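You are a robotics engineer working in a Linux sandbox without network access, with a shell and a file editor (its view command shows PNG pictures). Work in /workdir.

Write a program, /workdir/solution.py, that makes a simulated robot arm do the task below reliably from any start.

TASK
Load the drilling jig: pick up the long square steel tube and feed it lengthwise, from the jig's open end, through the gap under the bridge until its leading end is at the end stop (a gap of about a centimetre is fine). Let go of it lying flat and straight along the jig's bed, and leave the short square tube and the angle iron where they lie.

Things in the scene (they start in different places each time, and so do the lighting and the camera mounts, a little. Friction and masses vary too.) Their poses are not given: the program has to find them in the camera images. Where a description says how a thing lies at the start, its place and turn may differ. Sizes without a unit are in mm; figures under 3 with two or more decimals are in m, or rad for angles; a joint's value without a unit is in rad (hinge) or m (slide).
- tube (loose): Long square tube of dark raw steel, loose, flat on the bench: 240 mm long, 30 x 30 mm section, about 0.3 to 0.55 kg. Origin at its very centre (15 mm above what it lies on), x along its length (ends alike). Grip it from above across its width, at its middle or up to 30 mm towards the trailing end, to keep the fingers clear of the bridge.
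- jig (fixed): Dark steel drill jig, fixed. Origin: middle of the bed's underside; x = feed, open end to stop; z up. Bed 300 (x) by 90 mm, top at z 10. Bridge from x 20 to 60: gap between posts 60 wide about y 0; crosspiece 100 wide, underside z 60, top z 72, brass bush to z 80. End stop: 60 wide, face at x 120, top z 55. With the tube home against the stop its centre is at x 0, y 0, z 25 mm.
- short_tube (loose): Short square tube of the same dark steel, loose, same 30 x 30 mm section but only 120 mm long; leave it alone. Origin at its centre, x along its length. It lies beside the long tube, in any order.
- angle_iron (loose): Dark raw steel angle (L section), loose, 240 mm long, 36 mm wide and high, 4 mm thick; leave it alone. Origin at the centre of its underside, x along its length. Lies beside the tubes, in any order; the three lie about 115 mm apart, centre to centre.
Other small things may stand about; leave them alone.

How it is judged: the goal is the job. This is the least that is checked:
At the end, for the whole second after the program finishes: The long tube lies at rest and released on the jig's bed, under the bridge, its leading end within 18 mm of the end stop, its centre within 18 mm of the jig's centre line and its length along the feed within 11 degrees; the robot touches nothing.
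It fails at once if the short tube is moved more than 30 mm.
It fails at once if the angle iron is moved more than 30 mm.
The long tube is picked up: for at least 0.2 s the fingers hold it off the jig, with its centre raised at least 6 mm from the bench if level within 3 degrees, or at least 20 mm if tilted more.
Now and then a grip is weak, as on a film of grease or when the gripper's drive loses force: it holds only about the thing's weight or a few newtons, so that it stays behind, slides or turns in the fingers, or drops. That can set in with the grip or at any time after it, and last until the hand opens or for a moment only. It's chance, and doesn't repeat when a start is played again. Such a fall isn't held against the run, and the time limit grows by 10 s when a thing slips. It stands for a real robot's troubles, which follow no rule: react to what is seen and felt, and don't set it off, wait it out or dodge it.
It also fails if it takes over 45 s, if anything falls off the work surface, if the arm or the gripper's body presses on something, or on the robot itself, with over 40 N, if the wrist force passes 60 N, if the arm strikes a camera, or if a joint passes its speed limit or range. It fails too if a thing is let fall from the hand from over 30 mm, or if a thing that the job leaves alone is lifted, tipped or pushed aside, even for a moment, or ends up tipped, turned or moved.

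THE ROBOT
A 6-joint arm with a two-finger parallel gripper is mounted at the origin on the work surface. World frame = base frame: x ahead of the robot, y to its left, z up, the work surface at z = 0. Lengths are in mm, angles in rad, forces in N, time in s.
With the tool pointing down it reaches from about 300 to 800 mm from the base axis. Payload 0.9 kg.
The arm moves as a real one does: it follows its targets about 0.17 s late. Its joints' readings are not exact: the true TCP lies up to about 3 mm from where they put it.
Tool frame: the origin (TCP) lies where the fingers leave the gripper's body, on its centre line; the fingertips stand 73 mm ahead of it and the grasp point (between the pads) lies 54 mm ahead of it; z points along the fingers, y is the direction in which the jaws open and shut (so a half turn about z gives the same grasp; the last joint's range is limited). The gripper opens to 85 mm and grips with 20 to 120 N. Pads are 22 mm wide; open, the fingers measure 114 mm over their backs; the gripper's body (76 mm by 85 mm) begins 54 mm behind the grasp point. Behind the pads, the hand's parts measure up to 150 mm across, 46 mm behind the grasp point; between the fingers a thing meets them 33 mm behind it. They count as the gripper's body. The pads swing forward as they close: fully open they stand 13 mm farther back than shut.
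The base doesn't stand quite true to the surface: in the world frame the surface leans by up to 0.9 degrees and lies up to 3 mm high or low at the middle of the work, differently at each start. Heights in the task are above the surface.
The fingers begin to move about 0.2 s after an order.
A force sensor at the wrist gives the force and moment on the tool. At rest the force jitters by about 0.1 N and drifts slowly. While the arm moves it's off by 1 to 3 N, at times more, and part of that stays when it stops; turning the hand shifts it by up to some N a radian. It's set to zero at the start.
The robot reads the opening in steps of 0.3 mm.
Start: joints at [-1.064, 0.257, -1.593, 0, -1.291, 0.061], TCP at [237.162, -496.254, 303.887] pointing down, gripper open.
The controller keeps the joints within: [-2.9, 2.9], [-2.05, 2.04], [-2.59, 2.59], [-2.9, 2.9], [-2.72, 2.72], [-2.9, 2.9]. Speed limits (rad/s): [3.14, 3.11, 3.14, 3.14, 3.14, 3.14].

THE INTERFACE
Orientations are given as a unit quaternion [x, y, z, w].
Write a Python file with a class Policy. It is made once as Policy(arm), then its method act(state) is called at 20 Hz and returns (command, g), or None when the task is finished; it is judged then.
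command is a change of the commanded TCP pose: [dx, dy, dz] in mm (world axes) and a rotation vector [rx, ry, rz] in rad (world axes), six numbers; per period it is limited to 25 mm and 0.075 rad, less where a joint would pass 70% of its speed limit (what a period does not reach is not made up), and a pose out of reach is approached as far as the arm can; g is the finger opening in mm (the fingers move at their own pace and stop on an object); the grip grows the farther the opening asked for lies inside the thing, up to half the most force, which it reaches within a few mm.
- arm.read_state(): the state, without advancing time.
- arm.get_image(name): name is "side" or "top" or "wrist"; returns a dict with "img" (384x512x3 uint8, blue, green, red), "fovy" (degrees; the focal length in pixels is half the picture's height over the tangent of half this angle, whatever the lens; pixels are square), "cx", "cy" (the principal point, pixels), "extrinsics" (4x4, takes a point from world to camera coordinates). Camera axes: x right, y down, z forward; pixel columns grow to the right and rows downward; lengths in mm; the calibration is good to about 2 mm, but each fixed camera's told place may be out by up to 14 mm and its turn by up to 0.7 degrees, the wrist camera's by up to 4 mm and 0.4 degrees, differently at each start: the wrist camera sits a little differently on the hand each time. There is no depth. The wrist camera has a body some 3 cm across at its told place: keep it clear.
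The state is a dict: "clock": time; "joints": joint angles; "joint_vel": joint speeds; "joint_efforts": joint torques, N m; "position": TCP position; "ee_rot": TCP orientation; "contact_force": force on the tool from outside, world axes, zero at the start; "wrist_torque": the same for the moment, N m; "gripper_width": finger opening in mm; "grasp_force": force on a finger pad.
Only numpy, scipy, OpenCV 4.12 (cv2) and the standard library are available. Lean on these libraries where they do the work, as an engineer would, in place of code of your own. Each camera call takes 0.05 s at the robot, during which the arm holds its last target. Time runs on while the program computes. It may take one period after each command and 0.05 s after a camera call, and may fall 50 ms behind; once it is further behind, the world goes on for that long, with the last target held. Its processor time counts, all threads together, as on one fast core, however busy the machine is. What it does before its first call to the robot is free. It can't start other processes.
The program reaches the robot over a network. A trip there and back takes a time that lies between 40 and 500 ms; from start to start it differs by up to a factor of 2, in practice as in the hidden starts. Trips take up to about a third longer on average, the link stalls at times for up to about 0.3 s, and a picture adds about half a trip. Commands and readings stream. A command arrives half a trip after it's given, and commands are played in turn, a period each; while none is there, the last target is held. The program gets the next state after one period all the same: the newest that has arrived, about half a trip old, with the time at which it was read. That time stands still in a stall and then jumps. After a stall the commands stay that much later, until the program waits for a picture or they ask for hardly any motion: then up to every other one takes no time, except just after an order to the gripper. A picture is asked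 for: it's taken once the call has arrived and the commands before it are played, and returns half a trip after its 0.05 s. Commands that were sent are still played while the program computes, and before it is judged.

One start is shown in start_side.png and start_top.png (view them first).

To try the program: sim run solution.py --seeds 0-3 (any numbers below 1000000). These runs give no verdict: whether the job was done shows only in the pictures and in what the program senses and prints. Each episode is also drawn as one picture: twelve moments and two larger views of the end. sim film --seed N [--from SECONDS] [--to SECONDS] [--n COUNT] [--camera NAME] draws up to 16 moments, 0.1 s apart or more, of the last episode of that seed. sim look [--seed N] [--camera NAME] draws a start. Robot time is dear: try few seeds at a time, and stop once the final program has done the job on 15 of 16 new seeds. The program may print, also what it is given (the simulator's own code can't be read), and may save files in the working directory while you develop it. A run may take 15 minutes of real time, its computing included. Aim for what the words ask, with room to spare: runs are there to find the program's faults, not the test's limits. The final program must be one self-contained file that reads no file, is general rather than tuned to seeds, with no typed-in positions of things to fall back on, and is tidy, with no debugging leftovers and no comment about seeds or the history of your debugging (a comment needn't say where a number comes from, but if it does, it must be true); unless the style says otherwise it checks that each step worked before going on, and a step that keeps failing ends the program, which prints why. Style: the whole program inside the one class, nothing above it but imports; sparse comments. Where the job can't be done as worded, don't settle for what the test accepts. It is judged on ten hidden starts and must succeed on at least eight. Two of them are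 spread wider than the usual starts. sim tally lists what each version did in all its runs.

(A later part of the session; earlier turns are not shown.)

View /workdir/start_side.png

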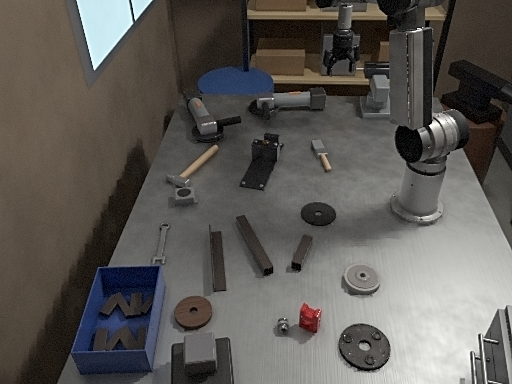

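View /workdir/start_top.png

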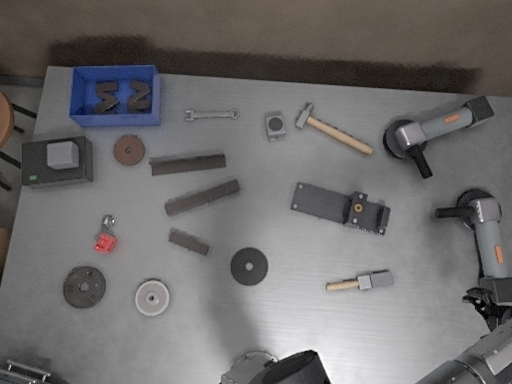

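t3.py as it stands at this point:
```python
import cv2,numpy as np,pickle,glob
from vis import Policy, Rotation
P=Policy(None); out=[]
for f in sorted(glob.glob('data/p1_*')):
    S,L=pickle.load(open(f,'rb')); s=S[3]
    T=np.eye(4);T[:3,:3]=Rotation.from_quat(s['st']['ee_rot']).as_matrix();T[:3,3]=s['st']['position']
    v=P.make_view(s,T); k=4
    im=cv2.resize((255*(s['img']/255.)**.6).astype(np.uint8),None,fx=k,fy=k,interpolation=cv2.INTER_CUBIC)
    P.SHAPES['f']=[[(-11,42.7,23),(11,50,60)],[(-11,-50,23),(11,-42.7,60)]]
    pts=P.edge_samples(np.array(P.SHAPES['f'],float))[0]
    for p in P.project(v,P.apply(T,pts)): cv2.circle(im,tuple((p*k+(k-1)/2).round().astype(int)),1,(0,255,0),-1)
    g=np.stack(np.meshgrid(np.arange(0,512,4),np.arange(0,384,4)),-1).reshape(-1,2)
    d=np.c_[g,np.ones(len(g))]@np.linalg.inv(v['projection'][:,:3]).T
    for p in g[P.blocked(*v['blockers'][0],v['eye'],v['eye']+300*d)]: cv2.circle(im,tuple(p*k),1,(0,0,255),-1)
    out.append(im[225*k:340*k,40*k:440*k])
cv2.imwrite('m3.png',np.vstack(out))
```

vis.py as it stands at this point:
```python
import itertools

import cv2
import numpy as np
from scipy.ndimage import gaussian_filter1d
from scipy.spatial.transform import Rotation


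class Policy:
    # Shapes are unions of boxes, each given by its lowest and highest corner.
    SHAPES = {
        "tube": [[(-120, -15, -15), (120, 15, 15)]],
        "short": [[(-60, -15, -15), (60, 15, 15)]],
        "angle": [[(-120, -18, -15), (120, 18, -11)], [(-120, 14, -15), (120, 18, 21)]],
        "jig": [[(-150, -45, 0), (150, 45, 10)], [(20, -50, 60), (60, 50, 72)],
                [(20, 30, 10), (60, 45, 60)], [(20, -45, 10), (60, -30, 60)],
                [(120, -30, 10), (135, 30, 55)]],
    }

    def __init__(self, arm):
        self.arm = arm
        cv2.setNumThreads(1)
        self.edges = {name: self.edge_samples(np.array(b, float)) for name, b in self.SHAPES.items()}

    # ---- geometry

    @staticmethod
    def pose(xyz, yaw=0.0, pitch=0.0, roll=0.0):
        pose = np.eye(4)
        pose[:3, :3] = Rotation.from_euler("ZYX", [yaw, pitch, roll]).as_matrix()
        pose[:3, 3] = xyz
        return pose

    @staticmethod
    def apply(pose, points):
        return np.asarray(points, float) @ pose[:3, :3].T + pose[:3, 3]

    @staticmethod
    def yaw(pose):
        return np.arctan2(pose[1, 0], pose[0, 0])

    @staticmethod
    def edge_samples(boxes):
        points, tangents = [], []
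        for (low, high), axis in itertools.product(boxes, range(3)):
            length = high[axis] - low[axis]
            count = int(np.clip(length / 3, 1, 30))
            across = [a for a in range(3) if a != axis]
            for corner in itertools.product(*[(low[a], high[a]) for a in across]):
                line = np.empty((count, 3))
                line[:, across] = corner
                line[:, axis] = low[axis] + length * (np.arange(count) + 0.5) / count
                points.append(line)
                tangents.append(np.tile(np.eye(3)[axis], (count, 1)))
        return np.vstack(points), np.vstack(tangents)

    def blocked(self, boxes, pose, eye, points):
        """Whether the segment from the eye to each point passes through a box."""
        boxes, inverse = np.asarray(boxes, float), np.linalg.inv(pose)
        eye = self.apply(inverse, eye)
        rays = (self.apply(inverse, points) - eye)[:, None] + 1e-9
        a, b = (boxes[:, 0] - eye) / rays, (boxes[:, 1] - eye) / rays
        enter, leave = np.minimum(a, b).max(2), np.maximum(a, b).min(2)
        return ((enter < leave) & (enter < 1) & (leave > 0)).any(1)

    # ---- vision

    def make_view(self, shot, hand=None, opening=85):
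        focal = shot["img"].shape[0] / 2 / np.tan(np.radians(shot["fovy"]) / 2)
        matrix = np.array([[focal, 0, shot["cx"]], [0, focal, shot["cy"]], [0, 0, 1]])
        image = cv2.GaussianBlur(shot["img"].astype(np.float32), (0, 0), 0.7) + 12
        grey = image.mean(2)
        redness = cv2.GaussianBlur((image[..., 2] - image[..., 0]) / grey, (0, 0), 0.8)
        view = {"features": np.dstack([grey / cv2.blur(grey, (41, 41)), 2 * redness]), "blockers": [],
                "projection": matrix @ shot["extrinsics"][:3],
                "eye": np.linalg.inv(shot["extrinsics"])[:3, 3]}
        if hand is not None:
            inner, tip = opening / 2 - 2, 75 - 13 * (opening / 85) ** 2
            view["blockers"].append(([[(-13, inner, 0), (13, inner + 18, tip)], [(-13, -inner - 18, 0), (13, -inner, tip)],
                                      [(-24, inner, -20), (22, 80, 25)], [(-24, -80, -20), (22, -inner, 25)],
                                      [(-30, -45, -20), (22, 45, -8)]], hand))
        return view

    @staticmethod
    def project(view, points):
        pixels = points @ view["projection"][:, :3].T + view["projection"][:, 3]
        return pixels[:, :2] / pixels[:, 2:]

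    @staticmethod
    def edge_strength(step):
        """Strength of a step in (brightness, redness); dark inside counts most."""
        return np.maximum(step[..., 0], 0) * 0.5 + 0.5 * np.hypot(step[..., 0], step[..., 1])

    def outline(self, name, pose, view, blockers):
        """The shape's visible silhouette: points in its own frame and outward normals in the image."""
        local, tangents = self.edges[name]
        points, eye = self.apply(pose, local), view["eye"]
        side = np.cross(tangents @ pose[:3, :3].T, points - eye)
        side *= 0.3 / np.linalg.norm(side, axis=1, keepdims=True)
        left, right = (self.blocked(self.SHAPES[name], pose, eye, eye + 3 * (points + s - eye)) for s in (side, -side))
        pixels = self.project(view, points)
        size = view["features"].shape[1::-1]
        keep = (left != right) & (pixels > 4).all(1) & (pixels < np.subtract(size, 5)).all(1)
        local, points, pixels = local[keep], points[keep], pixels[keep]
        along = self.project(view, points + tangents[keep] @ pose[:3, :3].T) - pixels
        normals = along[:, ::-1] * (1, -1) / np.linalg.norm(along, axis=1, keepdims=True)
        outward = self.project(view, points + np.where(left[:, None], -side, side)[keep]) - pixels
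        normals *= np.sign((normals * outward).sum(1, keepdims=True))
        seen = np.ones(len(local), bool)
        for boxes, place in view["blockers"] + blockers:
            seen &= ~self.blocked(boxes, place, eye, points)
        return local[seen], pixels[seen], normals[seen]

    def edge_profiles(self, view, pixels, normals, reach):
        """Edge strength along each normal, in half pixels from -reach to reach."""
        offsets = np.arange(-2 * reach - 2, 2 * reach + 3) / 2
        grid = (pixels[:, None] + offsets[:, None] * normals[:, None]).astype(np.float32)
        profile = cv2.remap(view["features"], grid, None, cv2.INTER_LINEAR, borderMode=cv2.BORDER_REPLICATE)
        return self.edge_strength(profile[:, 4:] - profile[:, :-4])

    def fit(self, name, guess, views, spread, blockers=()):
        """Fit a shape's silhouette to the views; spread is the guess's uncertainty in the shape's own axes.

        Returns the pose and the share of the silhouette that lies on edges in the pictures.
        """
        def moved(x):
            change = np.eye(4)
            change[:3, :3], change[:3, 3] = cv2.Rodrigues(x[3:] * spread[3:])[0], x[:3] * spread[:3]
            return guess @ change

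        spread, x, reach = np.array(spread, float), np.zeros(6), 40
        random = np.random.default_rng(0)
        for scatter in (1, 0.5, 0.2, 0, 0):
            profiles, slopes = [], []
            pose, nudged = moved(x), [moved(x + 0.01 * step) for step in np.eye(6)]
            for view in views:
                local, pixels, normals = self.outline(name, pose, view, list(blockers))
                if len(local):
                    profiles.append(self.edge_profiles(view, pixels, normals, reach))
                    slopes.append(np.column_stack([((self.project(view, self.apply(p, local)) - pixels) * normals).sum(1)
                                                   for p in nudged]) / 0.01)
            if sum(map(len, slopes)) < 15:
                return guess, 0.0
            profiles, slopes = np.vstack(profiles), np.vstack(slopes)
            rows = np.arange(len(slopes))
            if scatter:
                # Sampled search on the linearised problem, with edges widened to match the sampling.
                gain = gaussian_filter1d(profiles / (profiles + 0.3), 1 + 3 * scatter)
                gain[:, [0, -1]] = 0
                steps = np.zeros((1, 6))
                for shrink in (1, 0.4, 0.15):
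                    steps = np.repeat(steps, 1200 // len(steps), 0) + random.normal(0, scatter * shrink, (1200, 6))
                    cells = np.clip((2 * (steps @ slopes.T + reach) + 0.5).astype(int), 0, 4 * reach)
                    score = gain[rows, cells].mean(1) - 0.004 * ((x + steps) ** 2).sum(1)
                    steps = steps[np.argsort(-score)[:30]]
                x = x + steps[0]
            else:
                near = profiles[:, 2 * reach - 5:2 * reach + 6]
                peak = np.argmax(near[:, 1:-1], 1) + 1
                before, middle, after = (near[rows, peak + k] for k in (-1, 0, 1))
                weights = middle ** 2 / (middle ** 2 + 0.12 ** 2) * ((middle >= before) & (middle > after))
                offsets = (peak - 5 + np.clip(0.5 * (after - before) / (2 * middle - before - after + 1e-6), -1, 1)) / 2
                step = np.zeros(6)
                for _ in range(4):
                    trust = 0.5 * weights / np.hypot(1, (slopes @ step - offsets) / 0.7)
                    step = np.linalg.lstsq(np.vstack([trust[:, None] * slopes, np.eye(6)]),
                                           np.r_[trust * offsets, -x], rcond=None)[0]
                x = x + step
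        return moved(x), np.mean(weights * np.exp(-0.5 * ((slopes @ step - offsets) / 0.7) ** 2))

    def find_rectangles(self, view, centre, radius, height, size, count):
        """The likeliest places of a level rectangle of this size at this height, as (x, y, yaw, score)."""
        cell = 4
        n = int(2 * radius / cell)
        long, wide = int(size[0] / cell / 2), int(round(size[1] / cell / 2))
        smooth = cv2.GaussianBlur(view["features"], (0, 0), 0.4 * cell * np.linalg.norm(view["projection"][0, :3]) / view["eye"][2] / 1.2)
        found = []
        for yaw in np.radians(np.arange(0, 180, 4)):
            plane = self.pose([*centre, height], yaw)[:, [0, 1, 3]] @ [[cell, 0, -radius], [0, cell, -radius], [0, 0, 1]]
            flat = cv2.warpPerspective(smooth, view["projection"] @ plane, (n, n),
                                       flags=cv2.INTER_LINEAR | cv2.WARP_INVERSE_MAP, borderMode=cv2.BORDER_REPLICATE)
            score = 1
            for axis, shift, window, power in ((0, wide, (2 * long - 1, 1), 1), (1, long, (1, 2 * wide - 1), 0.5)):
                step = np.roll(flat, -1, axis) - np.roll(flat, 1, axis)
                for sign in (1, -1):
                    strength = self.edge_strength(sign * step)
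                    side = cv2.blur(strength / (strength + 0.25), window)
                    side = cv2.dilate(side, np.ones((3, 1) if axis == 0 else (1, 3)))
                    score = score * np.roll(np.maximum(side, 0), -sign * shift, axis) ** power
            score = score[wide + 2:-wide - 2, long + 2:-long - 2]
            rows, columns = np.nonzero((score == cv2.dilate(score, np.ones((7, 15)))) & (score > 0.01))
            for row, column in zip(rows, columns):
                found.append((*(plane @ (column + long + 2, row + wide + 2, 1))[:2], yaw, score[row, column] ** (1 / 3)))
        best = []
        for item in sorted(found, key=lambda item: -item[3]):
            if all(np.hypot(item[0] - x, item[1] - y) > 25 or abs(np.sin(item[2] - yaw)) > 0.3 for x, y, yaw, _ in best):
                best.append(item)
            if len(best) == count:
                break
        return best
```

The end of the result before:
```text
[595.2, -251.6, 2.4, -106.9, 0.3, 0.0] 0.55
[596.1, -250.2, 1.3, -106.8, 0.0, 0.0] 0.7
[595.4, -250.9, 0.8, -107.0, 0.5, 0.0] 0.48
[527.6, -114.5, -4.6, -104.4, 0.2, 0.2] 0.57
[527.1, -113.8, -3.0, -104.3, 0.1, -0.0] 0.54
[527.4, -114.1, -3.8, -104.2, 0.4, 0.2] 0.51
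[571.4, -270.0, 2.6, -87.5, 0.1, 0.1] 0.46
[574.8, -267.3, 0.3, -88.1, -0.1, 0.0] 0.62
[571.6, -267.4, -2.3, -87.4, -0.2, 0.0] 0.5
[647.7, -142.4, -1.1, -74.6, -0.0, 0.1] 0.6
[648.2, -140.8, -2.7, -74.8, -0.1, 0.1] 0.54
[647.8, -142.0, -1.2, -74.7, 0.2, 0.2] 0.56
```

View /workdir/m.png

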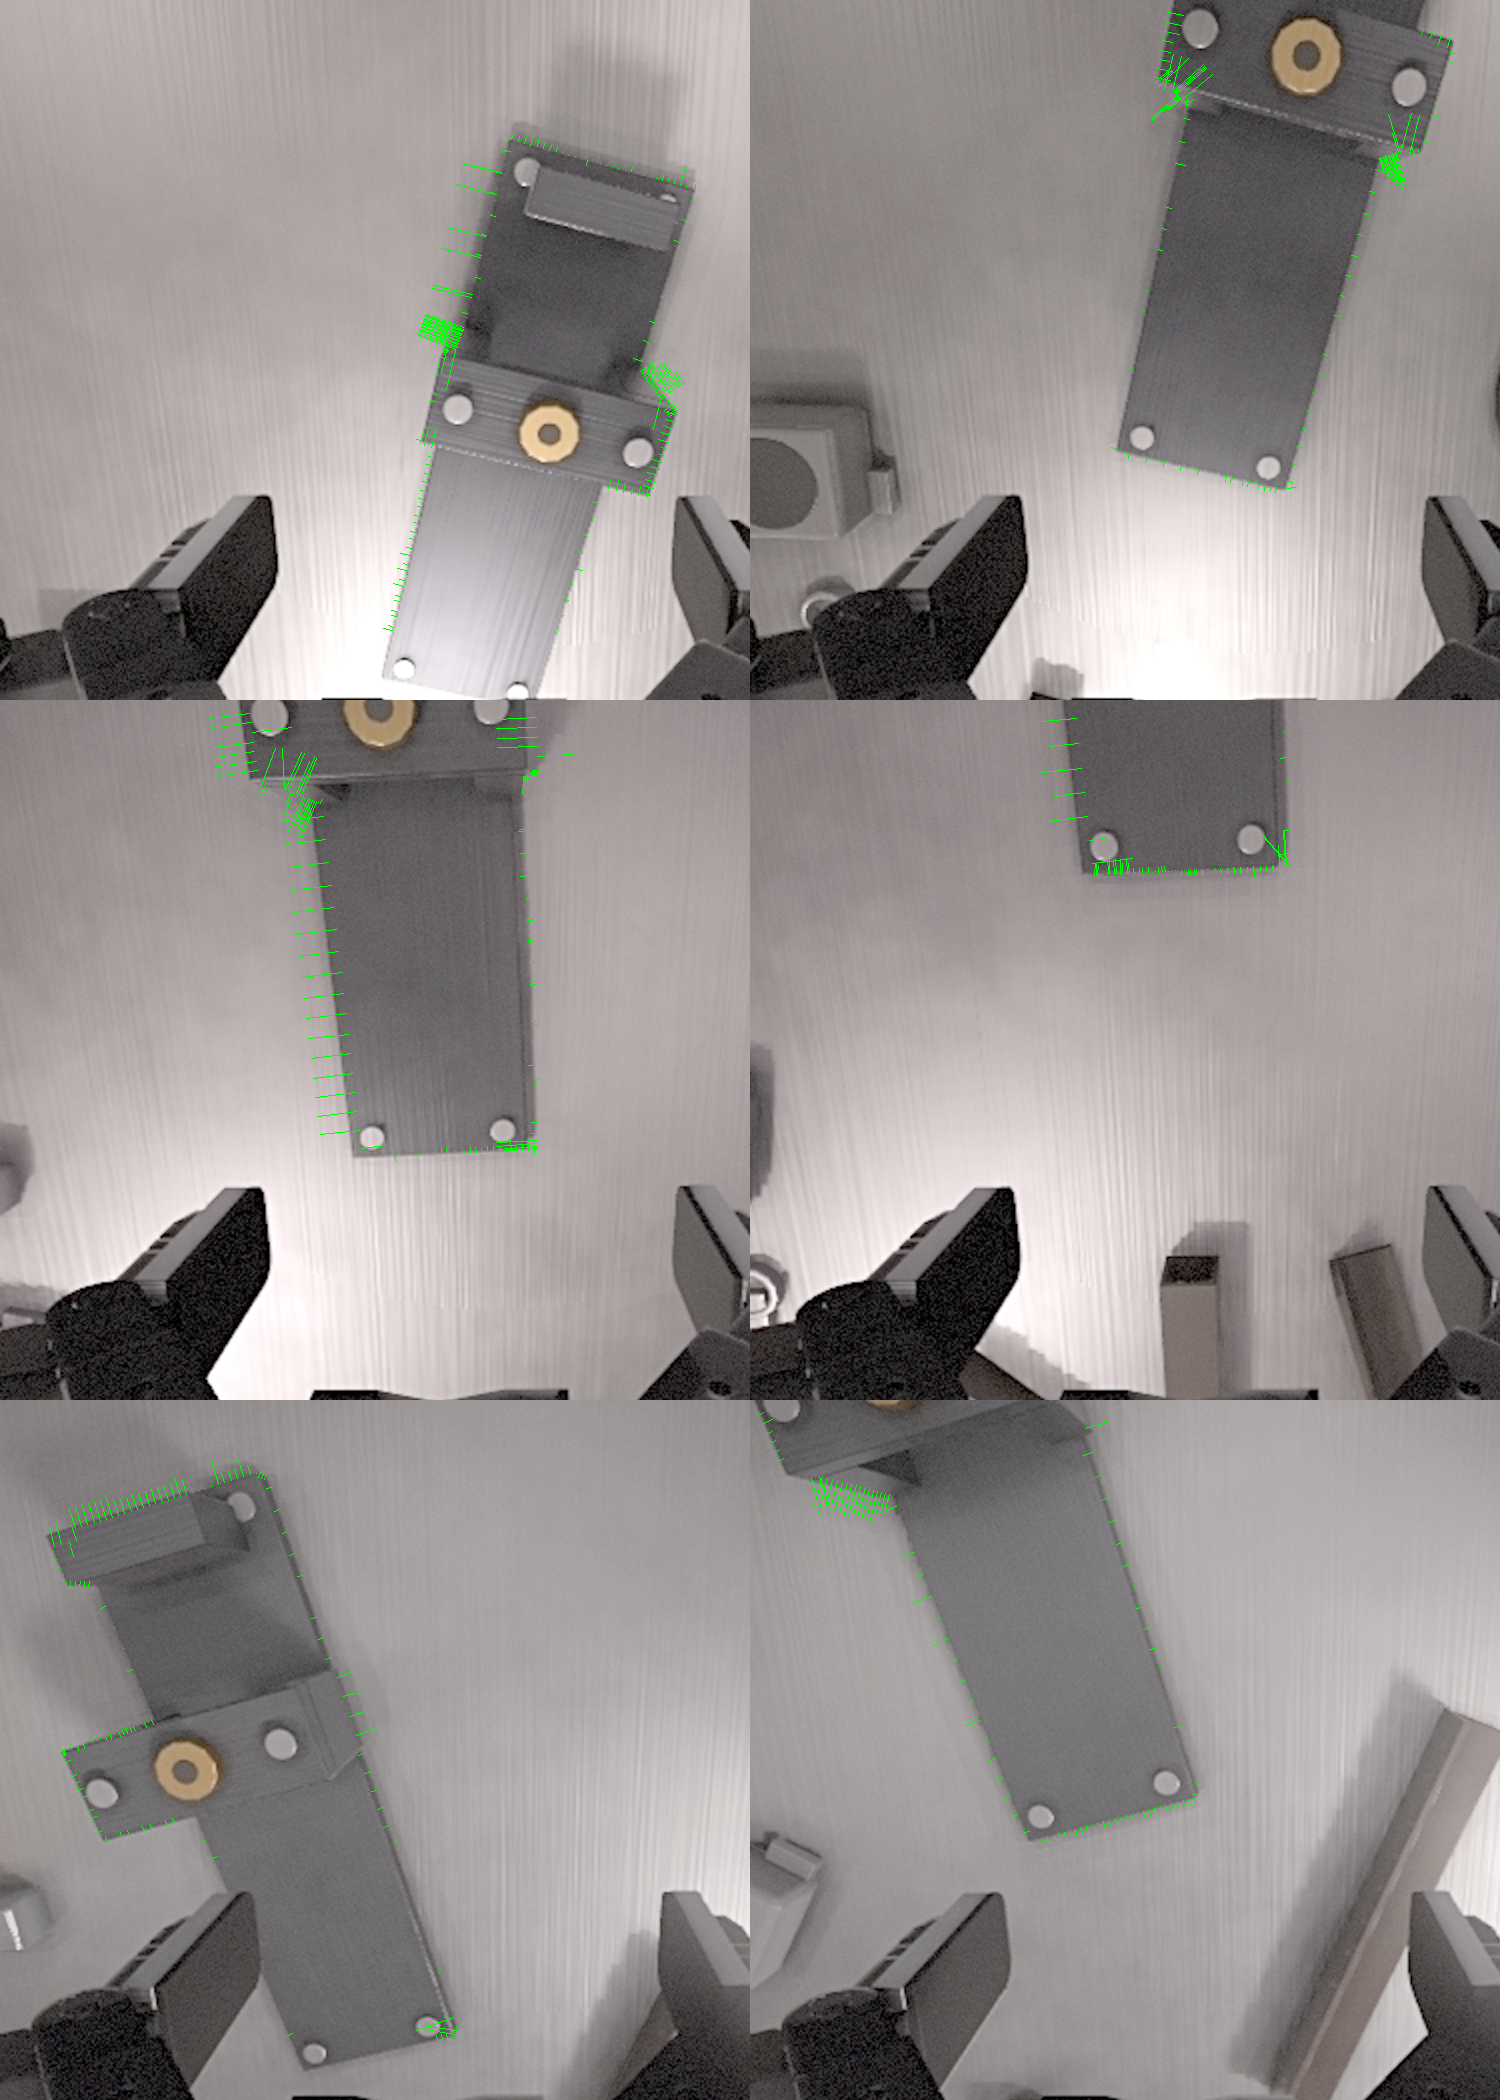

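```bash
cd /workdir; cat > solution.py <<'E'
import itertools

import cv2
import numpy as np
from scipy.ndimage import gaussian_filter1d
from scipy.spatial.transform import Rotation


class Policy:
    """Feeds the long tube into the drilling jig.

    Poses are 4x4 matrices in mm. The hand frame is the tool frame with z pointing up; its x axis
    runs along the held tube towards the leading end, which is the wrist camera's side.
    """

    # Unions of boxes (low corner, high corner). All three sections have their origin 15 mm above the bench.
    SHAPES = {
        "tube": [[(-120, -15, -15), (120, 15, 15)]],
        "short": [[(-60, -15, -15), (60, 15, 15)]],
        "angle": [[(-120, -18, -15), (120, 18, -11)], [(-120, 14, -15), (120, 18, 21)]],
        "jig": [[(-150, -45, 0), (150, 45, 10)], [(20, -50, 10), (60, -30, 60)], [(20, 30, 10), (60, 50, 60)],
                [(20, -50, 60), (60, 50, 72)], [(120, -30, 10), (140, 30, 55)]],
    }
    PERIOD = 0.05
    GRIP_DEPTH = 63  # TCP above the tube's centre
    GRIP_OFFSET = 14  # preferred distance of the grip behind the tube's middle
    SQUEEZE = 20  # opening asked for while holding
    ON_BED = 25  # height of the tube's centre in the jig
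    HOVER = 8  # clearance above the bed while feeding
    CARRY = 58  # clearance above the bench while carrying
    ENTRY = -120  # tube centre along the jig where the feed begins
    GAP = 6  # aimed-for distance from the end stop
    ATTEMPTS = 4

    def __init__(self, arm):
        cv2.setNumThreads(1)
        self.arm = arm
        self.edges = {name: self.edge_samples(np.array(boxes, float)) for name, boxes in self.SHAPES.items()}
        self.state = self.target = self.jig = self.mount = self.grip = None
        self.camera_shift = np.zeros(3)
        self.neighbours = []
        self.opening = 85
        self.steps = self.job()

    def act(self, state):
        self.state = state
        try:
            return next(self.steps, None)
        except RuntimeError as error:
            print("Giving up:", error)
            return None

    # The job

    def job(self):
        self.target = self.coordinates(self.hand())
        top = self.picture("top")
        jigs, bars, stubs = self.find_rectangles(top, (500, 0), 560, 15, [(300, 90), (240, 34), (120, 34)])
        shift = yield from self.locate_jig(top, jigs)
        bars, stubs = ([self.pose(shift) @ pose for pose in poses] for poses in (bars, stubs))
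        tube = yield from self.locate_tube(bars, resting=True)
        self.note_neighbours(tube, bars, stubs)
        for _ in range(self.ATTEMPTS):
            try:
                yield from self.pick(tube)
                yield from self.feed()
            except RuntimeError as error:
                print("Trying again:", error)
                yield from self.put_down()
            tube = yield from self.find_again()
            if self.is_home(tube):
                return
        raise RuntimeError(f"the tube is not home after {self.ATTEMPTS} attempts")

    def locate_jig(self, top, candidates):
        """Measures the jig with the wrist camera; returns how far the top camera was out."""
        for candidate in candidates[:2]:
            fits = [self.fit("jig", self.pose((0, 0, -15)) @ candidate @ self.pose(yaw=turn), [top],
                             (5, 5, 1, 0.005, 0.005, 0.04)) for turn in (0, np.pi)]
            rough = max(fits, key=lambda fit: fit[1])[0]
            yield from self.move(self.viewpoint(rough, 25, 290))
            self.calibrate_camera()
            jig, score = self.fit("jig", rough, [self.picture()], (12, 12, 3, 0.008, 0.008, 0.03))
            jig, score = self.fit("jig", jig, [self.view], (3, 3, 3, 0.008, 0.008, 0.01))
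            if score > 0.35:
                self.jig = jig
                return jig[:3, 3] - rough[:3, 3]
        raise RuntimeError("the jig was not found")

    def locate_tube(self, candidates, resting):
        """Looks at each candidate from straight above until one is the tube rather than the angle iron."""
        spread = (8, 8, 3, 0.01, 0.01, 0.04) if resting else (8, 6, 7, 0.02, 0.06, 0.04)
        for candidate in candidates[:3]:
            candidate = self.headings(candidate)[0]
            yield from self.move(self.viewpoint(candidate, 0, 215))
            view = self.picture()
            tube, score = self.fit("tube", candidate, [view], spread, past_jig=True)
            rival = max(self.fit("angle", candidate @ self.pose(yaw=turn), [view], (8, 8, 3, 0.01, 0.01, 0.04))[1]
                        for turn in (0, np.pi))
            if score > max(0.45, rival):
                return tube
        raise RuntimeError("the long tube was not found")

    def note_neighbours(self, tube, bars, stubs):
        """Keeps the places of the angle iron and the short tube, sharpened where the last view shows them."""
        taken = [tube, self.jig]
        for name, candidates in (("angle", bars), ("short", stubs)):
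            for pose in candidates:
                if all(self.distance(self.apply(pose, (0, 0, 0)), other, 120, 18) > 15 for other in taken):
                    fits = [self.fit(name, pose @ self.pose(yaw=turn), [self.view], (5, 5, 2, 0.01, 0.01, 0.03))
                            for turn in (0, np.pi)]
                    sharp, score = max(fits, key=lambda fit: fit[1])
                    taken.append(sharp if score > 0.5 else pose)
                    self.neighbours.append((taken[-1], *self.SHAPES[name][0][1][:2]))
                    break

    def find_again(self):
        """Rises and finds the tube near the place where the hand last had it."""
        last = self.last_seen
        yield from self.move(self.pose((0, 0, 70)) @ self.commanded(), settle=False)
        yield from self.move(self.viewpoint(last, 10, 235), opening=85)
        tube, score = self.fit("tube", last, [self.picture()], (8, 4, 4, 0.01, 0.02, 0.03), past_jig=True)
        if score > 0.5 and self.in_channel(tube):
            return tube
        yield from self.move(self.viewpoint(last, 0, 340))
        bars, = self.find_rectangles(self.picture(), last[:2, 3], 330, self.jig[2, 3] + 25, [(240, 34)])
        bars = [self.pose((0, 0, -7)) @ bar for bar in bars
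                if all(self.distance(bar[:3, 3], pose, long, wide) > 0 or abs(bar[:, 1] @ pose[:, 0]) > 0.2
                       for pose, long, wide in self.neighbours)]
        return (yield from self.locate_tube(bars, resting=False))

    def plan_grip(self, tube):
        """Chooses the leading end and the grip that leave the fingers the most room."""
        headings = self.headings(tube)[:1 if self.in_channel(tube) else 2]
        pads = [(x, y, 0) for x in (-12, -6, 0, 6, 12) for y in (-22, 22)]
        obstacles = self.neighbours + [(self.jig @ self.pose((40, 0, 0)), 20, 50), (self.jig @ self.pose((130, 0, 0)), 10, 30)]
        options = []
        for (rank, heading), offset in itertools.product(enumerate(headings), range(6, 31, 2)):
            grip = heading @ self.pose((-offset, 0, 0))
            room = min(self.distance(self.apply(grip, pads), *obstacle).min() for obstacle in obstacles)
            options.append((min(room, 24) - 2 * rank - 0.1 * abs(offset - self.GRIP_OFFSET), room, offset, heading))
        _, room, offset, heading = max(options, key=lambda option: option[0])
        return heading, offset, np.clip(2 * room + 10, 39, 52)

    def pick(self, tube):
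        tube, offset, opening = self.plan_grip(tube)
        self.last_seen = tube
        grip = self.pose((offset, 0, -self.GRIP_DEPTH))
        hand = self.level(tube, keep_pitch=True) @ np.linalg.inv(grip)
        yield from self.move(self.pose((0, 0, 45)) @ hand, opening=opening)
        yield from self.move(hand, speed=60, force_limit=12)
        self.opening = self.SQUEEZE
        yield from self.wait_for_fingers()
        if not 26 < self.state["gripper_width"] < 34:
            raise RuntimeError(f"the fingers closed to {self.state['gripper_width']:.0f} mm, not on the tube")
        self.grip = grip
        seen, score = self.see_grip()
        if score > 0.4:
            self.grip = seen

    def feed(self):
        tube = self.held()
        if not self.in_channel(tube):
            yield from self.carry(tube)
        along = (np.linalg.inv(self.jig) @ self.held())[0, 3]
        yield from self.move_tube(self.jig @ self.pose((along, 0, self.ON_BED + self.HOVER)), speed=100, force_limit=15)
        self.check_grip()
        for along, speed in ((-self.GAP - 15, 110), (-self.GAP, 25)):
            yield from self.move_tube(self.jig @ self.pose((along, 0, self.ON_BED + self.HOVER)), speed=speed, force_limit=12)
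        yield from self.put_down()

    def carry(self, tube):
        start = np.linalg.inv(self.jig) @ tube
        near_bridge = start[0, 3] > self.ENTRY + 10 and abs(start[1, 3]) < 250
        height = max(self.jig[2, 3] + 15 + self.CARRY + 45 * near_bridge, tube[2, 3] + 35)
        for z in (tube[2, 3] + 22, height):
            yield from self.move_tube(self.pose((0, 0, z - tube[2, 3])) @ tube, speed=150)
            self.check_grip()
        entry = self.jig @ self.pose((self.ENTRY, 0, 0))
        entry[2, 3] = height
        yield from self.move_tube(entry, speed=260, watch=True)
        self.check_grip()

    def put_down(self):
        """Lowers whatever is held until it bears on something, and opens the fingers."""
        if self.grip is not None:
            self.last_seen = self.held()
        if self.grip is not None and self.state["gripper_width"] > 26:
            tube, self.grip = self.held(), None
            over_bed = self.distance(self.apply(tube, [(x, 0, 0) for x in range(-120, 121, 20)]), self.jig, 150, 45).min() < 15
            drop = tube[2, 3] - self.jig[2, 3] - (self.ON_BED if over_bed else 15)
            yield from self.touch_down(drop)
            self.last_seen = self.level(tube)
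            self.last_seen[2, 3] -= drop
        self.grip = None
        self.opening = 46
        yield from self.wait_for_fingers()

    def in_channel(self, tube):
        local = np.linalg.inv(self.jig) @ tube
        return -150 < local[0, 3] < 10 and abs(local[1, 3]) < 20 and abs(local[1, 0]) < 0.2 and local[2, 3] < 40

    def is_home(self, tube):
        local = np.linalg.inv(self.jig) @ tube
        gap, side, skew = -local[0, 3], local[1, 3], np.degrees(abs(np.arcsin(local[1, 0])))
        print(f"Tube: {gap:.1f} mm from the stop, {side:.1f} mm off the centre line, turned {skew:.1f} degrees")
        return self.in_channel(tube) and gap < 12 and abs(side) < 8 and skew < 4

    def held(self):
        return self.commanded() @ self.grip

    def see_grip(self):
        """The tube's pose in the hand, as the wrist camera sees it."""
        view = self.picture()
        tube, score = self.fit("tube", view["hand"] @ self.grip, [view], (0.01, 1.5, 4, 0.001, 0.05, 0.005), past_jig=True)
        return np.linalg.inv(view["hand"]) @ tube, score

    def check_grip(self):
        seen, score = self.see_grip()
        shift = np.abs(self.apply(seen, [(0, 0, 0), (80, 0, 0)]) - self.apply(self.grip, [(0, 0, 0), (80, 0, 0)])).max()
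        if score < 0.3 or shift > 3:
            if score >= 0.3:
                self.grip = seen
            raise RuntimeError("the tube has shifted in the fingers")

    # Motion

    def hand(self):
        pose = self.pose(self.state["position"])
        pose[:3, :3] = Rotation.from_quat(self.state["ee_rot"]).as_matrix() @ np.diag([1, -1, -1])
        return pose

    def commanded(self):
        return self.pose(self.target[:3], *self.target[3:])

    def coordinates(self, hand):
        """Position, yaw, pitch and roll, with the yaw unwrapped the way the last joint has to turn."""
        angles = Rotation.from_matrix(hand[:3, :3]).as_euler("ZYX")
        angles[0] = np.arctan2(hand[1, 3], hand[0, 3]) + self.wrist_turn(hand)
        return np.r_[hand[:3, 3], angles]

    def wrist_turn(self, pose):
        return np.angle(complex(pose[0, 0], pose[1, 0]) / complex(pose[0, 3], pose[1, 3]))

    def headings(self, tube):
        """The tube's pose with either end leading, if the wrist allows; the nearer to the feed comes first."""
        both = [tube @ self.pose(yaw=turn) for turn in (0, np.pi)]
        return sorted((pose for pose in both if abs(self.wrist_turn(pose)) < 2.65), key=lambda pose: -pose[:, 0] @ self.jig[:, 0])

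    def viewpoint(self, thing, ahead, height):
        hand = self.level(thing) @ self.pose((ahead, 9, height))
        radius = np.hypot(*hand[:2, 3])
        hand[:2, 3] *= np.clip(radius, 310, 770) / radius
        return hand

    def step_to(self, target):
        before = self.commanded()
        self.target = target
        after = self.commanded()
        turn = Rotation.from_matrix(after[:3, :3] @ before[:3, :3].T).as_rotvec()
        return np.r_[after[:3, 3] - before[:3, 3], turn], self.opening

    def move_tube(self, tube, **options):
        yield from self.move(tube @ np.linalg.inv(self.grip), **options)

    def move(self, hand, speed=330, opening=None, force_limit=25, settle=True, watch=False):
        """A smooth straight move at this mean speed, stopped by contact or by losing the tube."""
        self.opening = opening or self.opening
        goal, rest = self.coordinates(hand), self.state["contact_force"]
        for _ in range(3):
            start = self.target
            distance, turn = np.linalg.norm((goal - start)[:3]), np.linalg.norm((goal - start)[3:])
            count = int(max(distance / speed, turn / 0.95, np.sqrt(distance / 500)) / self.PERIOD) + 1
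            for i, u in enumerate(np.linspace(0, 1, count + 1)[1:], 1):
                yield self.step_to(start + (goal - start) * u * u * (3 - 2 * u))
                yield from self.guard(rest, force_limit)
                if watch and i % 8 == 0 and i < count - 3:
                    self.check_grip()
            still, clock = 0, None
            while still < 14:
                error = np.abs(self.coordinates(self.hand()) - goal)
                if not settle or (error[:3].max() < 0.8 and error[3:].max() < 0.004):
                    return
                still += self.state["clock"] != clock and np.abs(self.state["joint_vel"]).max() < 0.02
                clock = self.state["clock"]
                yield self.step_to(self.target)
                yield from self.guard(rest, force_limit)
            if error[:3].max() < 2.5 and error[3:].max() < 0.01:
                return
            self.target = self.coordinates(self.hand())
        raise RuntimeError("the arm does not reach its target")

    def guard(self, rest, force_limit):
        if np.linalg.norm(self.state["contact_force"] - rest) > force_limit:
            yield from self.halt()
            raise RuntimeError("the hand met an obstacle")
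        if self.grip is not None and self.state["gripper_width"] < 26:
            raise RuntimeError("the tube fell out of the fingers")

    def halt(self):
        """Takes the target back to where the arm was last read."""
        start, goal = self.target, self.coordinates(self.hand())
        count = int(max(np.linalg.norm((goal - start)[:3]) / 20, np.linalg.norm((goal - start)[3:]) / 0.06)) + 1
        for target in np.linspace(start, goal, count + 1)[1:]:
            yield self.step_to(target)

    def touch_down(self, drop):
        rest, floor = self.state["contact_force"][2], self.target[2] - drop
        while self.target[2] > floor - 5:
            yield self.step_to(self.target - [0, 0, 2.0 if self.target[2] > floor + 8 else 0.5, 0, 0, 0])
            if self.state["contact_force"][2] - rest > 7:
                yield from self.halt()
                return

    def wait_for_fingers(self):
        """Waits until the fingers have moved and come to rest."""
        start, widths = self.state["gripper_width"], {}
        for _ in range(40):
            yield self.step_to(self.target)
            widths[self.state["clock"]] = self.state["gripper_width"]
            recent = list(widths.values())[-4:]
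            moved = abs(recent[-1] - start) > 2 or abs(recent[-1] - self.opening) < 2
            if moved and len(recent) == 4 and np.ptp(recent) < 0.5:
                return

    # Vision

    def picture(self, camera="wrist"):
        shot = self.arm.get_image(camera)
        extrinsics, hand, blockers = shot["extrinsics"], None, []
        if camera == "wrist":
            if self.mount is None:
                self.mount = extrinsics @ self.hand()
            hand = np.linalg.inv(extrinsics) @ self.mount
            extrinsics = self.mount @ self.pose(-self.camera_shift) @ np.linalg.inv(hand)
            blockers = [(self.hand_boxes(self.state["gripper_width"]), hand)]
        self.view = self.make_view(shot, extrinsics) | {"hand": hand, "blockers": blockers}
        return self.view

    @staticmethod
    def hand_boxes(width):
        inner, tip = width / 2 - 2, 13 * (width / 85) ** 2 - 74
        return [[(-12, inner, tip), (12, inner + 18, 0)], [(-12, -inner - 18, tip), (12, -inner, 0)],
                [(-20, inner, tip + 42), (20, 80, 20)], [(-20, -80, tip + 42), (20, -inner, 20)],
                [(-20, -45, -22 * (width < 60)), (16, 45, 20)]]

    @staticmethod
    def make_view(shot, extrinsics):
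        focal = shot["img"].shape[0] / 2 / np.tan(np.radians(shot["fovy"]) / 2)
        matrix = np.array([[focal, 0, shot["cx"]], [0, focal, shot["cy"]], [0, 0, 1]])
        image = cv2.GaussianBlur(shot["img"].astype(np.float32), (0, 0), 0.7) + 12
        grey = cv2.cvtColor(image, cv2.COLOR_BGR2GRAY)
        redness = cv2.GaussianBlur((image[..., 2] - image[..., 0]) / grey, (0, 0), 0.8)
        return {"features": np.dstack([grey / cv2.blur(grey, (41, 41)), 2 * redness]), "focal": focal,
                "projection": matrix @ extrinsics[:3], "eye": np.linalg.inv(extrinsics)[:3, 3]}

    def calibrate_camera(self):
        """Corrects the wrist camera's sideways place from where it sees the tips of the open fingers."""
        view, shifts = self.picture(), []
        for side in (1, -1):
            tip = np.array([(x, side * self.state["gripper_width"] / 2, -60) for x in range(-7, 5)])
            pixels, inward = (self.project(view, self.apply(view["hand"], tip - (0, side * d, 0))) for d in (0, 1))
            scale = np.linalg.norm(inward - pixels, axis=1).mean()
            profile = self.edge_profiles(view, pixels, (inward - pixels) / scale, 15).mean(0)
            shifts.append(side * (profile.argmax() / 2 - 15) / scale)
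        if abs(shifts[0] - shifts[1]) < 4:
            self.camera_shift[1] += np.mean(shifts)

    @staticmethod
    def project(view, points):
        pixels = points @ view["projection"][:, :3].T + view["projection"][:, 3]
        return pixels[:, :2] / pixels[:, 2:]

    @staticmethod
    def edge_strength(step):
        """Strength of an outward step in brightness and redness; dark inside counts double."""
        return 0.5 * np.maximum(step[..., 0], 0) + 0.5 * np.hypot(step[..., 0], step[..., 1])

    def edge_profiles(self, view, pixels, normals, reach):
        """Edge strength along each normal, in half pixels from -reach to reach."""
        offsets = np.arange(-2 * reach - 2, 2 * reach + 3) / 2
        grid = (pixels[:, None] + offsets[:, None] * normals[:, None]).astype(np.float32)
        profile = cv2.remap(view["features"], grid, None, cv2.INTER_LINEAR, borderMode=cv2.BORDER_REPLICATE)
        return self.edge_strength(profile[:, 4:] - profile[:, :-4])

    def outline(self, name, pose, view, past_jig):
        """The visible silhouette: points in the shape's frame, their pixels and their outward normals."""
        local, tangents = self.edges[name]
        points, tangents, eye = self.apply(pose, local), tangents @ pose[:3, :3].T, view["eye"]
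        side = np.cross(tangents, points - eye)
        foreshortening = np.linalg.norm(side, axis=1) / np.linalg.norm(points - eye, axis=1)
        side *= 0.3 / np.linalg.norm(side, axis=1, keepdims=True)
        left, right = (self.blocked(self.SHAPES[name], pose, eye, eye + 3 * (points + s - eye)) for s in (side, -side))
        pixels = self.project(view, points)
        keep = (left != right) & (np.arange(len(local)) * 0.618 % 1 < foreshortening)
        keep &= (pixels > 4).all(1) & (pixels < np.subtract(view["features"].shape[1::-1], 5)).all(1)
        for boxes, place in view["blockers"] + ([(self.SHAPES["jig"][1:], self.jig)] if past_jig else []):
            keep[keep] = ~self.blocked(boxes, place, eye, points[keep])
        along = self.project(view, points + tangents) - pixels
        outward = self.project(view, points + np.where(left[:, None], -side, side)) - pixels
        normals = along[:, ::-1] * (1, -1) / np.linalg.norm(along, axis=1, keepdims=True)
        normals *= np.sign((normals * outward).sum(1, keepdims=True))
        return local[keep], pixels[keep], normals[keep]

    def fit(self, name, guess, views, spread, past_jig=False):
        """Fits a silhouette to the views; spread is the guess's uncertainty along and about its own axes.

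        Returns the pose and the share of the silhouette that lies on edges in the pictures.
        """
        def moved(x):
            change = np.eye(4)
            change[:3, :3], change[:3, 3] = cv2.Rodrigues(x[3:] * spread[3:])[0], x[:3] * spread[:3]
            return guess @ change

        x, reach, random = np.zeros(6), 40, np.random.default_rng(0)
        for scatter in (1, 0.5, 0.2, 0, 0):
            profiles, slopes = [], []
            pose, nudged = moved(x), [moved(x + 0.01 * step) for step in np.eye(6)]
            for view in views:
                local, pixels, normals = self.outline(name, pose, view, past_jig)
                if len(local):
                    profiles.append(self.edge_profiles(view, pixels, normals, reach))
                    slopes.append(np.column_stack([((self.project(view, self.apply(p, local)) - pixels) * normals).sum(1)
                                                   for p in nudged]) / 0.01)
            if sum(map(len, slopes)) < 15:
                return guess, 0.0
            profiles, slopes = np.vstack(profiles), np.vstack(slopes)
            rows = np.arange(len(slopes))
            if scatter:
                # Sampled search on the linearised problem, so that a shadow's edge does not trap the fit.
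                gain = gaussian_filter1d(profiles / (profiles + 0.3), 1 + 3 * scatter)
                gain[:, [0, -1]] = 0
                steps = np.zeros((1, 6))
                for shrink in (1, 0.4, 0.15):
                    steps = np.repeat(steps, 900 // len(steps), 0) + random.normal(0, scatter * shrink, (900, 6))
                    cells = np.clip((2 * (steps @ slopes.T + reach) + 0.5).astype(int), 0, 4 * reach)
                    score = gain[rows, cells].mean(1) - 0.004 * ((x + steps) ** 2).sum(1)
                    steps = steps[np.argsort(-score)[:30]]
                x = x + steps[0]
            else:
                near = profiles[:, 2 * reach - 5:2 * reach + 6]
                peak = np.argmax(near[:, 1:-1], 1) + 1
                before, middle, after = (near[rows, peak + k] for k in (-1, 0, 1))
                weights = middle ** 2 / (middle ** 2 + 0.1 ** 2) * ((middle >= before) & (middle > after))
                offsets = (peak - 5 + np.clip(0.5 * (after - before) / (2 * middle - before - after + 1e-6), -1, 1)) / 2
                step = np.zeros(6)
                for _ in range(4):
                    trust = weights / np.hypot(1, (slopes @ step - offsets) / 0.7)
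                    step = np.linalg.lstsq(np.vstack([trust[:, None] * slopes, np.eye(6)]), np.r_[trust * offsets, -x])[0]
                x = x + step
        return moved(x), np.mean(weights * np.exp(-0.5 * ((slopes @ step - offsets) / 0.8) ** 2))

    def find_rectangles(self, view, centre, radius, height, sizes):
        """For each size, the likeliest poses of a level rectangle at this height within the arm's reach."""
        cell = 4
        count = int(2 * radius / cell)
        smooth = cv2.GaussianBlur(view["features"], (0, 0), 0.35 * cell * view["focal"] / view["eye"][2])
        found = [[] for _ in sizes]
        for yaw in np.radians(np.arange(0, 180, 4)):
            plane = self.pose((*centre, height), yaw)[:, [0, 1, 3]] @ [[cell, 0, -radius], [0, cell, -radius], [0, 0, 1]]
            flat = cv2.warpPerspective(smooth, view["projection"] @ plane, (count, count),
                                       flags=cv2.INTER_LINEAR | cv2.WARP_INVERSE_MAP, borderMode=cv2.BORDER_REPLICATE)
            steps = [np.roll(flat, -1, axis) - np.roll(flat, 1, axis) for axis in (0, 1)]
            edges = {(axis, sign): self.edge_strength(sign * steps[axis]) for axis in (0, 1) for sign in (1, -1)}
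            for hits, size in zip(found, sizes):
                long, wide = (round(length / cell / 2) for length in size)
                score = 1
                for (axis, sign), strength in edges.items():
                    side = cv2.blur(strength / (strength + 0.25), (1, 2 * wide - 1) if axis else (2 * long - 1, 1))
                    side = np.maximum(cv2.dilate(side, np.ones((1, 3) if axis else (3, 1))), 0)
                    score = score * np.roll(np.sqrt(side) if axis else side, -sign * (long if axis else wide), axis)
                for row, column in np.argwhere((score == cv2.dilate(score, np.ones((7, 15)))) & (score > 0.02)):
                    place = (plane @ (column, row, 1))[:3]
                    if 250 < np.hypot(*place[:2]) < 820 and np.hypot(*(place[:2] - centre)) < radius - size[0] / 2:
                        hits.append((score[row, column], place, yaw))
        return [self.distinct(hits) for hits in found]

    def distinct(self, hits):
        poses = []
        for _, place, yaw in sorted(hits, key=lambda hit: -hit[0])[:150]:
            pose = self.pose(place, yaw)
            if all(self.distance(place, other, 50, 25) > 0 or abs(pose[:, 1] @ other[:, 0]) > 0.3 for other in poses):
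                poses.append(pose)
        return poses[:8]

    # Geometry

    @staticmethod
    def pose(xyz=(0, 0, 0), yaw=0, pitch=0, roll=0):
        pose = np.eye(4)
        pose[:3, :3] = Rotation.from_euler("ZYX", (yaw, pitch, roll)).as_matrix()
        pose[:3, 3] = xyz
        return pose

    def level(self, pose, keep_pitch=False):
        yaw, pitch, _ = Rotation.from_matrix(pose[:3, :3]).as_euler("ZYX")
        return self.pose(pose[:3, 3], yaw, pitch * keep_pitch)

    @staticmethod
    def apply(pose, points):
        return np.asarray(points, float) @ pose[:3, :3].T + pose[:3, 3]

    def distance(self, points, pose, half_length, half_width):
        """Distance in plan from points to a rectangle."""
        local = self.apply(np.linalg.inv(pose), points)[..., :2]
        return np.linalg.norm(np.maximum(np.abs(local) - (half_length, half_width), 0), axis=-1)

    def blocked(self, boxes, pose, eye, points):
        """Whether the line from the eye to each point passes through one of the boxes."""
        boxes, inverse = np.asarray(boxes, float), np.linalg.inv(pose)
        eye = self.apply(inverse, eye)
        rays = (self.apply(inverse, points) - eye).T[:, None] + 1e-9
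        a, b = ((boxes[:, k] - eye).T[..., None] / rays for k in (0, 1))
        enter, leave = np.minimum(a, b).max(0), np.maximum(a, b).min(0)
        return ((enter < leave) & (enter < 1) & (leave > 0)).any(0)

    @staticmethod
    def edge_samples(boxes):
        points, tangents = [], []
        for (low, high), axis in itertools.product(boxes, range(3)):
            length = high[axis] - low[axis]
            count = int(np.clip(length / 2, 1, 36))
            across = [a for a in range(3) if a != axis]
            for corner in itertools.product(*[(low[a], high[a]) for a in across]):
                line = np.empty((count, 3))
                line[:, across] = corner
                line[:, axis] = low[axis] + length * (np.arange(count) + 0.5) / count
                points.append(line)
                tangents.append(np.tile(np.eye(3)[axis], (count, 1)))
        return np.vstack(points), np.vstack(tangents)
E
cat > devtail.py <<'E'

import pickle, time, os
Base = Policy
def _f(T): return np.r_[T[:3,3],np.degrees(Rotation.from_matrix(T[:3,:3]).as_euler('ZYX'))].round(1).tolist()
class Policy(Base):
    def __init__(s, arm):
        class A:
            def get_image(_, n):
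                d = arm.get_image(n); s.shot = d; return d
        s.rec = []; s.log = []; s.fits = []
        Base.__init__(s, A())
    def picture(s, camera='wrist'):
        v = Base.picture(s, camera)
        s.rec.append((s.state['clock'], s.shot, {k: x for k, x in v.items() if k != 'features'})); v['id'] = len(s.rec)-1
        return v
    def fit(s, name, guess, views, spread, past_jig=False):
        T, q = Base.fit(s, name, guess, views, spread, past_jig)
        s.fits.append((name, guess, [v['id'] for v in views], spread, past_jig, T, q))
        if s.grip is not None: print(f"{s.state['clock']:.1f} v{views[-1]['id']} inhand", _f(np.linalg.inv(views[0]['hand'])@T), round(q, 2), 'w', round(s.state['gripper_width'],1), 'gf', round(s.state['grasp_force']), s.state['contact_force'].round(1))
        elif views[0]['id']: print(f"{s.state['clock']:.1f} v{views[-1]['id']}", name, _f(T), round(q, 2))
        return T, q
    def plan_grip(s, t):
        r = Base.plan_grip(s, t); print('grip', r[1], round(r[2],1), 'cam', s.camera_shift.round(1)); return r
    def act(s, st):
        r = Base.act(s, st)
        s.log.append((st, s.target.copy(), s.opening))
        if r is None:
            n = f'{TAG}_{time.time()%1e5:.2f}'
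            print('log', n)
            pickle.dump((s.rec, s.fits, s.log, s.jig), open(f'/workdir/data/{n}.pkl', 'wb'))
        return r
E
cat > mk.sh <<'E'
#!/bin/bash
# usage: mk.sh TAG [extra]
(cat solution.py; echo "TAG='$1'"; cat devtail.py; [ -n "$2" ] && cat $2) > dev.py; true
E
chmod +x mk.sh; ./mk.sh a; sim run dev.py --seeds 0-1
```

```text
seed 0: ran (42.2 s, 0.43 s of it while the program computed)
  peaks (forces smoothed over 0.04 s; joint_speed as a share of its limit): {'wrist_N': 18.33, 'joint_speed': 0.5}
  printed:
    2.5 v2 jig [597.8, -251.7, -0.8, -106.7, 0.7, 0.5] 0.81
    2.5 v2 jig [597.8, -251.8, -0.9, -106.7, 0.8, 0.6] 0.81
    5.1 v3 tube [643.4, 227.0, 7.2, -108.7, 0.1, 0.1] 0.68
    5.1 v3 angle [644.6, 224.1, 20.0, -108.7, 0.3, 0.1] 0.79
    5.1 v3 angle [645.9, 222.2, 11.4, 71.3, -0.0, 0.3] 0.52
    8.0 v4 tube [502.0, 276.1, 17.7, 33.1, 0.3, 0.0] 0.72
    8.0 v4 angle [506.8, 277.8, 12.5, 31.6, 0.0, 0.3] 0.21
    8.0 v4 angle [506.4, 278.0, 13.8, -146.9, -0.1, -0.2] 0.46
    8.0 v4 angle [640.2, 219.1, 13.2, 71.0, 0.1, 0.0] 0.63
    8.0 v4 angle [640.2, 220.6, 15.5, -109.0, -0.0, -0.5] 0.8
    8.0 v4 short [386.3, 295.3, 13.6, 73.9, 0.1, 0.0] 0.26
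    8.0 v4 short [386.5, 295.4, 13.7, -106.3, -0.2, -0.0] 0.28
    grip 14 52.0 cam [0.  1.1 0. ]
    11.7 v5 inhand [14.0, -0.1, -61.7, 0.0, -0.6, -0.0] 0.66 w 29.0 gf 61 [-3.4  0.2 18.3]
    12.5 v6 inhand [14.0, -0.2, -61.7, 0.1, -0.7, -0.0] 0.8 w 29.0 gf 60 [-2.1 -1.3 -4.4]
    13.9 v7 inhand [14.0, -0.1, -62.2, 0.1, -0.6, -0.0] 0.91 w 29.0 gf 60 [-2.  -1.4 -4.7]
    14.4 v8 inhand [14.0, -0.0, -62.2, 0.0, -0.6, -0.0] 0.9 w 29.0 gf 60 [-1.7 -1.1 -4.6]
    14.9 v9 inhand [14.0, -0.0, -61.9, -0.0, -0.3, 0.0] 0.88 w 29.0 gf 59 [-2.  -1.2 -5. ]
    15.4 v10 inhand [14.0, -0.0, -62.9, -0.0, -0.7, 0.0] 0.83 w 29.0 gf 59 [-1.3 -0.2 -4.6]
    15.9 v11 inhand [14.0, -0.1, -62.9, 0.1, -0.7, -0.0] 0.95 w 29.0 gf 60 [-0.5  0.7 -4.8]
    16.4 v12 inhand [14.0, -0.0, -62.8, 0.1, 0.0, -0.0] 0.78 w 29.0 gf 60 [-0.9 -0.4 -3.9]
    17.0 v13 inhand [14.0, -0.1, -62.9, 0.1, 0.6, -0.0] 0.62 w 29.0 gf 60 [ 1.  -1.2 -3.9]
    Trying again: the tube has shifted in the fingers
    21.1 v14 tube [632.9, -129.3, 25.1, -104.4, 0.4, -0.0] 0.67
    Tube: 127.7 mm from the stop, -1.3 mm off the centre line, turned 2.3 degrees
    grip 14 52.0 cam [0.  1.1 0. ]
    24.8 v15 inhand [14.0, 0.0, -63.0, -0.1, 0.3, -0.0] 0.39 w 29.0 gf 63 [ 0.4 -0.3 12.8]
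    Trying again: the hand met an obstacle
    27.6 v16 tube [633.8, -129.3, 25.1, -105.7, 0.4, 0.0] 0.66
    Tube: 128.0 mm from the stop, -0.5 mm off the centre line, turned 1.0 degrees
    grip 14 52.0 cam [0.  1.1 0. ]
    31.4 v17 inhand [14.0, 0.1, -63.1, -0.0, 0.6, -0.0] 0.45 w 29.0 gf 63 [ 0.6 -0.4 12.7]
    Trying again: the hand met an obstacle
    34.2 v18 tube [634.6, -128.9, 25.3, -106.5, 0.4, 0.0] 0.68
    Tube: 128.6 mm from the stop, 0.2 mm off the centre line, turned 0.2 degrees
    grip 14 52.0 cam [0.  1.1 0. ]
    38.0 v19 inhand [14.0, 0.0, -62.4, -0.1, 0.6, -0.0] 0.39 w 29.0 gf 63 [ 0.7 -0.4 12.7]
    Trying again: the hand met an obstacle
    40.8 v20 tube [635.8, -129.0, 25.2, -106.8, 0.3, 0.0] 0.66
    Tube: 128.8 mm from the stop, 1.4 mm off the centre line, turned 0.1 degrees
    Giving up: the tube is not home after 4 attempts
    log a_17769.18
seed 1: ran (22.06 s, 0.41 s of it while the program computed)
  peaks (forces smoothed over 0.04 s; joint_speed as a share of its limit): {'wrist_N': 18.07, 'joint_speed': 0.53}
  printed:
    2.9 v2 jig [644.8, -142.1, -2.0, -74.6, 0.1, -0.2] 0.75
    2.9 v2 jig [644.7, -142.1, -2.1, -74.6, 0.1, -0.3] 0.75
    4.4 v3 tube [466.7, 69.7, 10.8, -111.2, -0.1, -0.0] 0.65
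    4.4 v3 angle [467.3, 65.5, 15.0, -111.2, -0.1, -0.4] 0.73
    4.4 v3 angle [468.9, 64.8, 14.8, 68.7, 0.0, -0.4] 0.47
    7.1 v4 tube [499.0, 244.1, 14.5, -0.4, 0.0, -0.0] 0.72
    7.1 v4 angle [503.6, 239.9, 15.5, -0.3, 0.0, -1.1] 0.35
    7.1 v4 angle [503.8, 243.1, 14.0, 179.6, -0.0, -0.0] 0.43
    7.1 v4 angle [468.2, 62.0, 12.6, 68.8, 0.0, 0.2] 0.55
    7.1 v4 angle [462.5, 64.1, 12.3, -111.4, 0.0, -0.0] 0.43
    7.1 v4 short [694.6, -464.2, 13.1, 24.0, 0.0, 0.0] 0.0
    7.1 v4 short [694.6, -464.2, 13.1, -156.0, 0.0, 0.0] 0.0
    grip 14 52.0 cam [ 0.  -2.9  0. ]
    10.7 v5 inhand [14.0, 0.1, -65.0, -0.0, 0.6, -0.0] 0.83 w 29.0 gf 62 [ 0.4 -0.1 18.1]
    11.6 v6 inhand [14.0, 0.1, -65.1, -0.0, 0.6, -0.0] 0.91 w 29.0 gf 60 [ 0.4  1.  -4.3]
    12.3 v7 inhand [14.0, 0.1, -65.2, -0.0, 0.5, -0.0] 0.93 w 29.0 gf 60 [ 0.4  1.2 -4.3]
    12.8 v8 inhand [14.0, 0.1, -65.2, 0.0, 0.6, 0.0] 0.93 w 29.0 gf 60 [ 0.1  2.  -4.2]
    13.3 v9 inhand [14.0, 0.1, -65.0, -0.0, 0.7, -0.0] 0.94 w 29.0 gf 60 [ 1.   1.2 -4.3]
    13.9 v10 inhand [14.0, 0.1, -65.0, -0.0, 0.8, -0.0] 0.81 w 29.0 gf 60 [ 0.7 -0.3 -5.3]
    14.5 v11 inhand [14.0, 0.1, -65.0, -0.0, 0.5, -0.0] 0.58 w 29.0 gf 60 [-0.4  0.1 -4.5]
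    15.5 v12 inhand [14.0, -0.1, -66.9, 0.0, 0.1, -0.0] 0.45 w 29.0 gf 60 [-0.1 -0.1 -4.2]
    20.6 v13 tube [644.7, -135.0, 25.3, -74.4, 0.6, -0.0] 0.52
    Tube: 6.9 mm from the stop, 1.8 mm off the centre line, turned 0.3 degrees
    log a_17738.19
seed 0 drawn, picture: /workdir/pics/film_7_0.png
seed 1 drawn, picture: /workdir/pics/film_7_1.png
2 run
```

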